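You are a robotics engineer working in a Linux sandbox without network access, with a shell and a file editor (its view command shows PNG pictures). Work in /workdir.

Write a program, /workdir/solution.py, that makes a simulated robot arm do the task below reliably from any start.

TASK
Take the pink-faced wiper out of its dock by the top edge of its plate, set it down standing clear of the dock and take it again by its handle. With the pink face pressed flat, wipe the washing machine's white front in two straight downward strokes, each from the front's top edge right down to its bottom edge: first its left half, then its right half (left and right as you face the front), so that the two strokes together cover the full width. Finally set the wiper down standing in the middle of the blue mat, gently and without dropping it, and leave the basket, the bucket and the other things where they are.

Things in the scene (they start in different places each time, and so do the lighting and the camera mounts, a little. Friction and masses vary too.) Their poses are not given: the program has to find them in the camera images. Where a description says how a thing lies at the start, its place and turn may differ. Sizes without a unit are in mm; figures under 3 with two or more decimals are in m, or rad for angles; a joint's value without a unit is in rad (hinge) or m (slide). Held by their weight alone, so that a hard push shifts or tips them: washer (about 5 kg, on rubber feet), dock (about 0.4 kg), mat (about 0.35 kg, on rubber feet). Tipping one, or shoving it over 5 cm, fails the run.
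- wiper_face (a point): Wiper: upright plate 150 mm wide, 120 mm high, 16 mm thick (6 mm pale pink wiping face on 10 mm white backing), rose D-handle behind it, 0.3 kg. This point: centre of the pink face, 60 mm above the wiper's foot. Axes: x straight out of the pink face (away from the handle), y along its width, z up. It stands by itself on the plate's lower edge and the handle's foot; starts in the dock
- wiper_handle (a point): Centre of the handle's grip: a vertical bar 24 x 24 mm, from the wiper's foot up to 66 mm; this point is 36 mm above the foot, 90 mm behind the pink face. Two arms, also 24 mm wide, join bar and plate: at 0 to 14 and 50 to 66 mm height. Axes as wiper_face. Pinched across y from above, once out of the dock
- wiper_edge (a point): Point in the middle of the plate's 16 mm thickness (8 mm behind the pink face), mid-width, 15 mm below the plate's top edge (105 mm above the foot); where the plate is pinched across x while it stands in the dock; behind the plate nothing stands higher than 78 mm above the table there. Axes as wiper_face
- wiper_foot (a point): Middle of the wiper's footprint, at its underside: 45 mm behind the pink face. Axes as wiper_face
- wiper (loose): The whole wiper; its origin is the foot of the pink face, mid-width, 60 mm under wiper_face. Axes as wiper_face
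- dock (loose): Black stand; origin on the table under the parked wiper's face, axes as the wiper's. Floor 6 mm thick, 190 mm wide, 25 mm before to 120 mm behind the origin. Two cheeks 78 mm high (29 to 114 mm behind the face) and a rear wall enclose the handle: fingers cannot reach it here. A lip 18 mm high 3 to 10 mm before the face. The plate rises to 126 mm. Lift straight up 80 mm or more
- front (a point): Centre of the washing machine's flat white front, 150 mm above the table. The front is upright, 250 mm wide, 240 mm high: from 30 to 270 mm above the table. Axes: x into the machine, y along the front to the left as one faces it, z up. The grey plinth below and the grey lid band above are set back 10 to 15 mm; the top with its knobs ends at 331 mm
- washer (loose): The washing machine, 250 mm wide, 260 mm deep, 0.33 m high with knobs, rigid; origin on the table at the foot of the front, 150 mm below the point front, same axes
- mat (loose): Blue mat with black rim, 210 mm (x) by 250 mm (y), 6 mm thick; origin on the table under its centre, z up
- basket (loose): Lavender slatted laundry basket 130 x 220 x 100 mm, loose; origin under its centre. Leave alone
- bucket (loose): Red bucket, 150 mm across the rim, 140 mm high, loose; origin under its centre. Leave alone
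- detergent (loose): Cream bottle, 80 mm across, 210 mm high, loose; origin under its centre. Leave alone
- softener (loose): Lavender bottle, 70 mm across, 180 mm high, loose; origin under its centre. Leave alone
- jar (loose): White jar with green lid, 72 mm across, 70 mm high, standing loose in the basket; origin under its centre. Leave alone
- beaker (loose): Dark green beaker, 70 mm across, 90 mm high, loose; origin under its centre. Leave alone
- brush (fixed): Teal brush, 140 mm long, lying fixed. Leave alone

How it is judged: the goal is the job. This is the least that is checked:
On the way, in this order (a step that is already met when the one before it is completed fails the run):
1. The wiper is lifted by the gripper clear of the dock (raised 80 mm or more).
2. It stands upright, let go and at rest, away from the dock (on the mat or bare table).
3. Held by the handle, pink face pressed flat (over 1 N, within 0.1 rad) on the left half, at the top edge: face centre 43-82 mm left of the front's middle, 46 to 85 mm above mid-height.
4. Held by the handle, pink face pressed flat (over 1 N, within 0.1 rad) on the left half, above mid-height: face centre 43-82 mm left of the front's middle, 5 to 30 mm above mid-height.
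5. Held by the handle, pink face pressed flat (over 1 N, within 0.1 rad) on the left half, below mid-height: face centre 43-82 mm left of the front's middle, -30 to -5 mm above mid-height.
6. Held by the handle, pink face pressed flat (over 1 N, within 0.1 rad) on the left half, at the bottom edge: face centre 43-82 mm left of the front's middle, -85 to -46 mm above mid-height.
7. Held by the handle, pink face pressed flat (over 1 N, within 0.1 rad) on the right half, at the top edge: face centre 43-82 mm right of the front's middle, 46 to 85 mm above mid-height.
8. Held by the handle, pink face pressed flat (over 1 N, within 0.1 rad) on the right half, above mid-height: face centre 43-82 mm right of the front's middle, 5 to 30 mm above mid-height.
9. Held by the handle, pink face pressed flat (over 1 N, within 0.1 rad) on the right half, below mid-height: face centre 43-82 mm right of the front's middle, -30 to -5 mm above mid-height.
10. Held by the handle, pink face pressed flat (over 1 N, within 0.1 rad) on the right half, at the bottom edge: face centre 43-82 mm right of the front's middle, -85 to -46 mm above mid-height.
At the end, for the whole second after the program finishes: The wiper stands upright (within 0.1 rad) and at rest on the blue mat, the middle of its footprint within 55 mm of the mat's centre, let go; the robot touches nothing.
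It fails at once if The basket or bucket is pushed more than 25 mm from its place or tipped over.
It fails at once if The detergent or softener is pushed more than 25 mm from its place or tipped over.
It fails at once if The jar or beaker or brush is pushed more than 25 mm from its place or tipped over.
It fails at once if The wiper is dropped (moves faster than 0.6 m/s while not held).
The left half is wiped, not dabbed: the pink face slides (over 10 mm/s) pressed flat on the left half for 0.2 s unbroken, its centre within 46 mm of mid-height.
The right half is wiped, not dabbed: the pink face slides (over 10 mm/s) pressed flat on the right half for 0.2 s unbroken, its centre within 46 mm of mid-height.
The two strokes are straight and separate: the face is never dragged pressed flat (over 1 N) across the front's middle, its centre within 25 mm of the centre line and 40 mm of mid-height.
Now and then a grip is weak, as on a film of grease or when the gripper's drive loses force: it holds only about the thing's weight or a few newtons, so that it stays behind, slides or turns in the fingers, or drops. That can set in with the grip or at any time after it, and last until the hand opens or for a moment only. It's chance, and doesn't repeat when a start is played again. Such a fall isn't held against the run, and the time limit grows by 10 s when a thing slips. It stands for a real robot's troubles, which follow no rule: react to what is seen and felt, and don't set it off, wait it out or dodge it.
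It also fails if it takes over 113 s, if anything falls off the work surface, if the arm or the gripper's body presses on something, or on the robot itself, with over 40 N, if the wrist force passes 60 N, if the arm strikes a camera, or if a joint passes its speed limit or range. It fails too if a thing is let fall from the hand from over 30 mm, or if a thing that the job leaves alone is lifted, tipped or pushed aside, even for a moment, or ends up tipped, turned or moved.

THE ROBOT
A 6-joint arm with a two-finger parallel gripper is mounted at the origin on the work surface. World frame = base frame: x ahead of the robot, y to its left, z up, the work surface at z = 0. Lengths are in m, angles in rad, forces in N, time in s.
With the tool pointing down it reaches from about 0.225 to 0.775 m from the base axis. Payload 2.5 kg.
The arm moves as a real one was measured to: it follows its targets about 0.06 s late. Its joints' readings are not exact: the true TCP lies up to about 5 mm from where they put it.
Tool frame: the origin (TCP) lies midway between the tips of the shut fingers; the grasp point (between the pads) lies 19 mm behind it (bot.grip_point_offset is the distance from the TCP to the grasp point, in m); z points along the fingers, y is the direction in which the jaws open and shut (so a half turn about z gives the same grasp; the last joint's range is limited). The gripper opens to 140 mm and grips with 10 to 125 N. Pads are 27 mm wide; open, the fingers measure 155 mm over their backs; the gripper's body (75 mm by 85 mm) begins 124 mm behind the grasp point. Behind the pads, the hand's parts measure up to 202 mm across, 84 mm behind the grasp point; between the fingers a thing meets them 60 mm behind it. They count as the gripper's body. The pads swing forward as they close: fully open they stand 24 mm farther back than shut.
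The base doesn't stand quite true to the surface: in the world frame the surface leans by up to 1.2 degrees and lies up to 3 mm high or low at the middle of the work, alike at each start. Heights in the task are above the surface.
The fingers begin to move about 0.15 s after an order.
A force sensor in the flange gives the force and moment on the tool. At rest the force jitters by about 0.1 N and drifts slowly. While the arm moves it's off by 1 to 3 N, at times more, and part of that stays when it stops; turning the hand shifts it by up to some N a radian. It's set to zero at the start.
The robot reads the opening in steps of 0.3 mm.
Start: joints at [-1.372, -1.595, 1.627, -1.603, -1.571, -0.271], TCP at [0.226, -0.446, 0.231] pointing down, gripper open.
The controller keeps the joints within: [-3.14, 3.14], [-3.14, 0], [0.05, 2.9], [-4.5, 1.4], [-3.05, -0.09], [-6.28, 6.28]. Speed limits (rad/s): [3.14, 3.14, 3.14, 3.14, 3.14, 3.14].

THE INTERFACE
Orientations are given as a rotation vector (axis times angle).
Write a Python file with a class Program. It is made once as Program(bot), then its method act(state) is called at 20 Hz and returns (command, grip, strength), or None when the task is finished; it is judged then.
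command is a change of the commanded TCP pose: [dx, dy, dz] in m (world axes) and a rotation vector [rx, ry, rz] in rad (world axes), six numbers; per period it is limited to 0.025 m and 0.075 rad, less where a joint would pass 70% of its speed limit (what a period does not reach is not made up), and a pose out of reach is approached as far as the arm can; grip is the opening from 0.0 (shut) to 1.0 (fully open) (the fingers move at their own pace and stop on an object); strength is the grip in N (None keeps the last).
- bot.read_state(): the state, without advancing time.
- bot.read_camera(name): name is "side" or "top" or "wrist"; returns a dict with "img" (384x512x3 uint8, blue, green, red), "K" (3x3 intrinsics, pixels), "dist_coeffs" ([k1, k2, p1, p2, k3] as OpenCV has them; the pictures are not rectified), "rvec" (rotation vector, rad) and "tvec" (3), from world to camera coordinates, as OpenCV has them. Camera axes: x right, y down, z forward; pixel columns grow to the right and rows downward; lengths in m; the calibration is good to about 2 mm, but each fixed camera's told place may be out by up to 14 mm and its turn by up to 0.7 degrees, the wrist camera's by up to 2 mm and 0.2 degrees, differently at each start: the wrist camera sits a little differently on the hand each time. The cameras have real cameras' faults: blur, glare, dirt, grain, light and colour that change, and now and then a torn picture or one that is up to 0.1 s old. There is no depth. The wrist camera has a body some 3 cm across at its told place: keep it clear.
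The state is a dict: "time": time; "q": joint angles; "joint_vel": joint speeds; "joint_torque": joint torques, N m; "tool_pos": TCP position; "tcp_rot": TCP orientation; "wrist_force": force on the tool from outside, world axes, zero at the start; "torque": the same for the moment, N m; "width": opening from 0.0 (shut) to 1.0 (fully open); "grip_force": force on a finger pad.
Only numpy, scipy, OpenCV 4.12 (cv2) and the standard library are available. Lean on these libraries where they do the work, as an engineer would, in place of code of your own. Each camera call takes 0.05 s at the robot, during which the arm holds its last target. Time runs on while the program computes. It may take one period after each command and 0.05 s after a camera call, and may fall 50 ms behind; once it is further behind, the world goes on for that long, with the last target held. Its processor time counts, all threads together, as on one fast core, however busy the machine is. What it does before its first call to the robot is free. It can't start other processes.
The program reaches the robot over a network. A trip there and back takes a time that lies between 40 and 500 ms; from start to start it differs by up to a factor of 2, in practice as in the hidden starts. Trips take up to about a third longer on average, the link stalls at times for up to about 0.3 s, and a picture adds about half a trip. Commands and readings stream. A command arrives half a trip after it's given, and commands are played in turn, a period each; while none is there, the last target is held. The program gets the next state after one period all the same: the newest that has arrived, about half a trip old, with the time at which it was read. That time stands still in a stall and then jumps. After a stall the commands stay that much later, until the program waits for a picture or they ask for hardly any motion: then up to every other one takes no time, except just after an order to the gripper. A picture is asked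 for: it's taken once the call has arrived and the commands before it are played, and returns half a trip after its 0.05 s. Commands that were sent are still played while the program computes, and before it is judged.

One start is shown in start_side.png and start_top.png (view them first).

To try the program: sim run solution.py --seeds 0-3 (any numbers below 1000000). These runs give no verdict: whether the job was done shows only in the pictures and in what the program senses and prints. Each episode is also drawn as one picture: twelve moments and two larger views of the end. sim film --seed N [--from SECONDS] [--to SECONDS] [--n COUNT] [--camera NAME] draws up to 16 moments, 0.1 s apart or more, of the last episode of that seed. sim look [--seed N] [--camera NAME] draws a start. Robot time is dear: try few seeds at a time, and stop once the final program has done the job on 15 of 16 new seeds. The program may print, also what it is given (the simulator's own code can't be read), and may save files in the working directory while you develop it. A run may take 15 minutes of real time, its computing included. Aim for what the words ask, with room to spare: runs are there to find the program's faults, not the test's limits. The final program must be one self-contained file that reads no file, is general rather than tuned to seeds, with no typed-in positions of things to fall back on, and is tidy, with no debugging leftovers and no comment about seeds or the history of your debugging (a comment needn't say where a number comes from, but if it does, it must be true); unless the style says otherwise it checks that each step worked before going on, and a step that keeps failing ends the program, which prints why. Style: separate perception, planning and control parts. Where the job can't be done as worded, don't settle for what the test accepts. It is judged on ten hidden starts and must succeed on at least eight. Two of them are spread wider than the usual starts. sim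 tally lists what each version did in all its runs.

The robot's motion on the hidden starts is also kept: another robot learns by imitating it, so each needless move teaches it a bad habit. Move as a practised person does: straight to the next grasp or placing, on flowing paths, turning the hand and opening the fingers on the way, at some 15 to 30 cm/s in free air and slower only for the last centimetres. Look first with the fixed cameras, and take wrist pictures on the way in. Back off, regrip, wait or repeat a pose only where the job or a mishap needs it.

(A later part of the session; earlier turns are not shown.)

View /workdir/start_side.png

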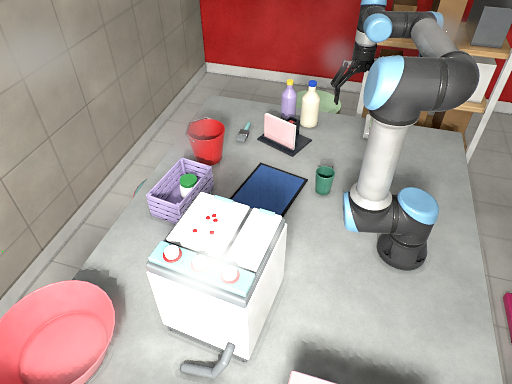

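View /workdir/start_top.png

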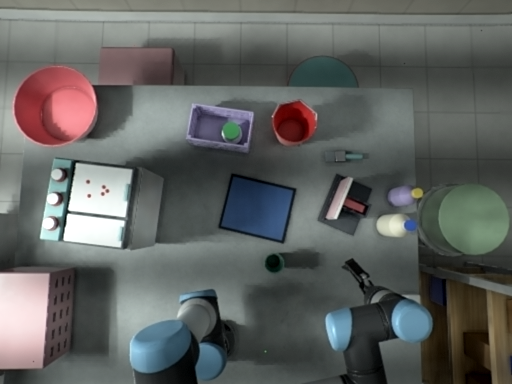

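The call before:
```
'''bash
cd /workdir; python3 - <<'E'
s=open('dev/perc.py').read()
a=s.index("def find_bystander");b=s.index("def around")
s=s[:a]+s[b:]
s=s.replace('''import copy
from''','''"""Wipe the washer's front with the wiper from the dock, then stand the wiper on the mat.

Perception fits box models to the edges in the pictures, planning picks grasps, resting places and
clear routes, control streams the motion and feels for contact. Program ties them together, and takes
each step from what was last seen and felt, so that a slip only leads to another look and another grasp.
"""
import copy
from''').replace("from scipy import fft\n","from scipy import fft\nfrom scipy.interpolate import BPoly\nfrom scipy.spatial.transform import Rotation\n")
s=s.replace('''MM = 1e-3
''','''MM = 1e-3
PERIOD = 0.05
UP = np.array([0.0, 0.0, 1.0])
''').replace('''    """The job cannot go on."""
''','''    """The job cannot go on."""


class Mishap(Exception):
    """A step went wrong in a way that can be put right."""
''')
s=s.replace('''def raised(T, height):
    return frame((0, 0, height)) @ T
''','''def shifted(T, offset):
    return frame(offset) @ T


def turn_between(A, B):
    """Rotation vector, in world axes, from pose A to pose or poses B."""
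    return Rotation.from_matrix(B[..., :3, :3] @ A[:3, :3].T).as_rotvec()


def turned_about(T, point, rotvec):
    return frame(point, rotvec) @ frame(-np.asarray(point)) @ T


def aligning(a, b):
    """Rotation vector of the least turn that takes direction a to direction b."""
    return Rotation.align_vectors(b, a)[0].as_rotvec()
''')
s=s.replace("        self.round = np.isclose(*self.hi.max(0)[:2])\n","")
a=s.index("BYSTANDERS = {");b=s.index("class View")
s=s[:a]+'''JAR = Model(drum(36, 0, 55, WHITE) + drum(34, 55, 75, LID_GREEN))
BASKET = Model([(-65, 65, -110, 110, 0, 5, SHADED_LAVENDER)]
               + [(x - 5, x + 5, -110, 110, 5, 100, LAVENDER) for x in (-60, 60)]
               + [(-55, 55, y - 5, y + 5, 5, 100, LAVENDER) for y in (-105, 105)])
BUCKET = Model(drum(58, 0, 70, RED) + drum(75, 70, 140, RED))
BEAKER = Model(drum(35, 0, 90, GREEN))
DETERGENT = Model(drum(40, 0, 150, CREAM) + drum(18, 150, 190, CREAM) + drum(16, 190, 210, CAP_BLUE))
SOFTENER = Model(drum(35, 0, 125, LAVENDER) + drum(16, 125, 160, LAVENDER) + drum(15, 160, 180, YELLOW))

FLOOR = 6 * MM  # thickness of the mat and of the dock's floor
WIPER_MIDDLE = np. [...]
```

View /workdir/pics/z.png

```text
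0 6 0.1 0.51 0.03 True 0 True 1.50s z231 c0 8ms| 2.30s z245 c0 132ms| 2.20s z154 c0 9ms| 1.70s z197 c0 42ms| 1.30s z176 c0 126ms| 2.95s z315 c0 133ms|
1 6 0 0.43 0.03 True 0 True 1.55s z231 c0 8ms| 2.55s z218 c0 150ms| 2.20s z153 c0 9ms| 1.45s z178 c0 17ms| 1.30s z178 c0 143ms| 1.20s z82 c0 139ms|
2 6 0 0.42 0.03 True -0 True 2.00s z231 c0 8ms| 2.35s z218 c0 138ms| 2.20s z154 c0 8ms| 1.60s z178 c0 16ms| 1.30s z178 c0 134ms| 1.55s z88 c0 132ms|
3 5 0 0.40 0.03 True 0 True 1.50s z231 c0 8ms| 2.35s z220 c0 134ms| 2.20s z155 c0 8ms| 1.30s z179 c0 15ms| 1.30s z179 c0 133ms| 1.30s z89 c0 130ms|
4 6 0 0.42 0.03 True 0 True 1.40s z231 c0 8ms| 2.25s z217 c0 136ms| 2.20s z153 c0 9ms| 1.40s z177 c0 15ms| 1.30s z176 c0 135ms| 1.45s z86 c0 178ms|
5 6 0 0.51 0.03 True 0 True 1.70s z231 c0 8ms| 3.00s z217 c0 141ms| 2.20s z152 c0 9ms| 1.30s z177 c0 15ms| 1.30s z177 c0 149ms| 1.35s z86 c0 157ms|
6 6 0 0.44 0.03 True -0 True 1.75s z231 c0 9ms| 2.35s z220 c0 151ms| 2.20s z155 c0 9ms| 1.20s z179 c0 15ms| 1.30s z180 c0 146ms| 1.20s z85 c0 139ms|
7 6 0 0.43 0.03 True -0 True 1.75s z231 c0 9ms| 2.25s z218 c0 147ms| 2.20s z154 c0 9ms| 1.40s z178 c0 16ms| 1.30s z179 c0 139ms| 1.65s z88 c0 149ms|
8 6 0 0.43 0.03 True 0 True 1.75s z231 c0 8ms| 2.35s z219 c0 153ms| 2.20s z154 c0 10ms| 1.30s z179 c0 16ms| 1.30s z178 c0 143ms| 1.30s z88 c0 137ms|
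9 6 0 0.49 0.03 True -0 True 2.15s z231 c0 9ms| 2.25s z216 c0 138ms| 2.20s z153 c0 9ms| 1.15s z178 c0 15ms| 1.30s z178 c0 136ms| 1.45s z86 c24 147ms|
10 6 0 0.43 0.03 True 0 True 1.90s z231 c0 8ms| 2.10s z216 c0 138ms| 2.20s z153 c0 9ms| 1.80s z178 c0 17ms| 1.30s z177 c0 135ms| 1.65s z86 c0 128ms|
11 4 0 0.56 0.03 True 0 True 1.60s z231 c0 8ms| 2.60s z216 c0 136ms| 2.20s z154 c0 8ms| 1.45s z179 c0 15ms| 1.30s z179 c0 131ms| 1.20s z84 c0 129ms|
12 6 0.1 0.48 0.03 True 0 True 1.50s z231 c0 8ms| 2.35s z245 c0 133ms| 2.20s z153 c0 8ms| 1.40s z185 c0 32ms| 1.30s z177 c0 128ms| 2.65s z297 c0 134ms|
13 6 0 0.44 0.03 True 0 True 1.35s z231 c0 8ms| 2.35s z218 c0 137ms| 2.20s z154 c0 9ms| 1.40s z179 c0 16ms| 1.30s z178 c0 138ms| 1.45s z88 c0 139ms|
```

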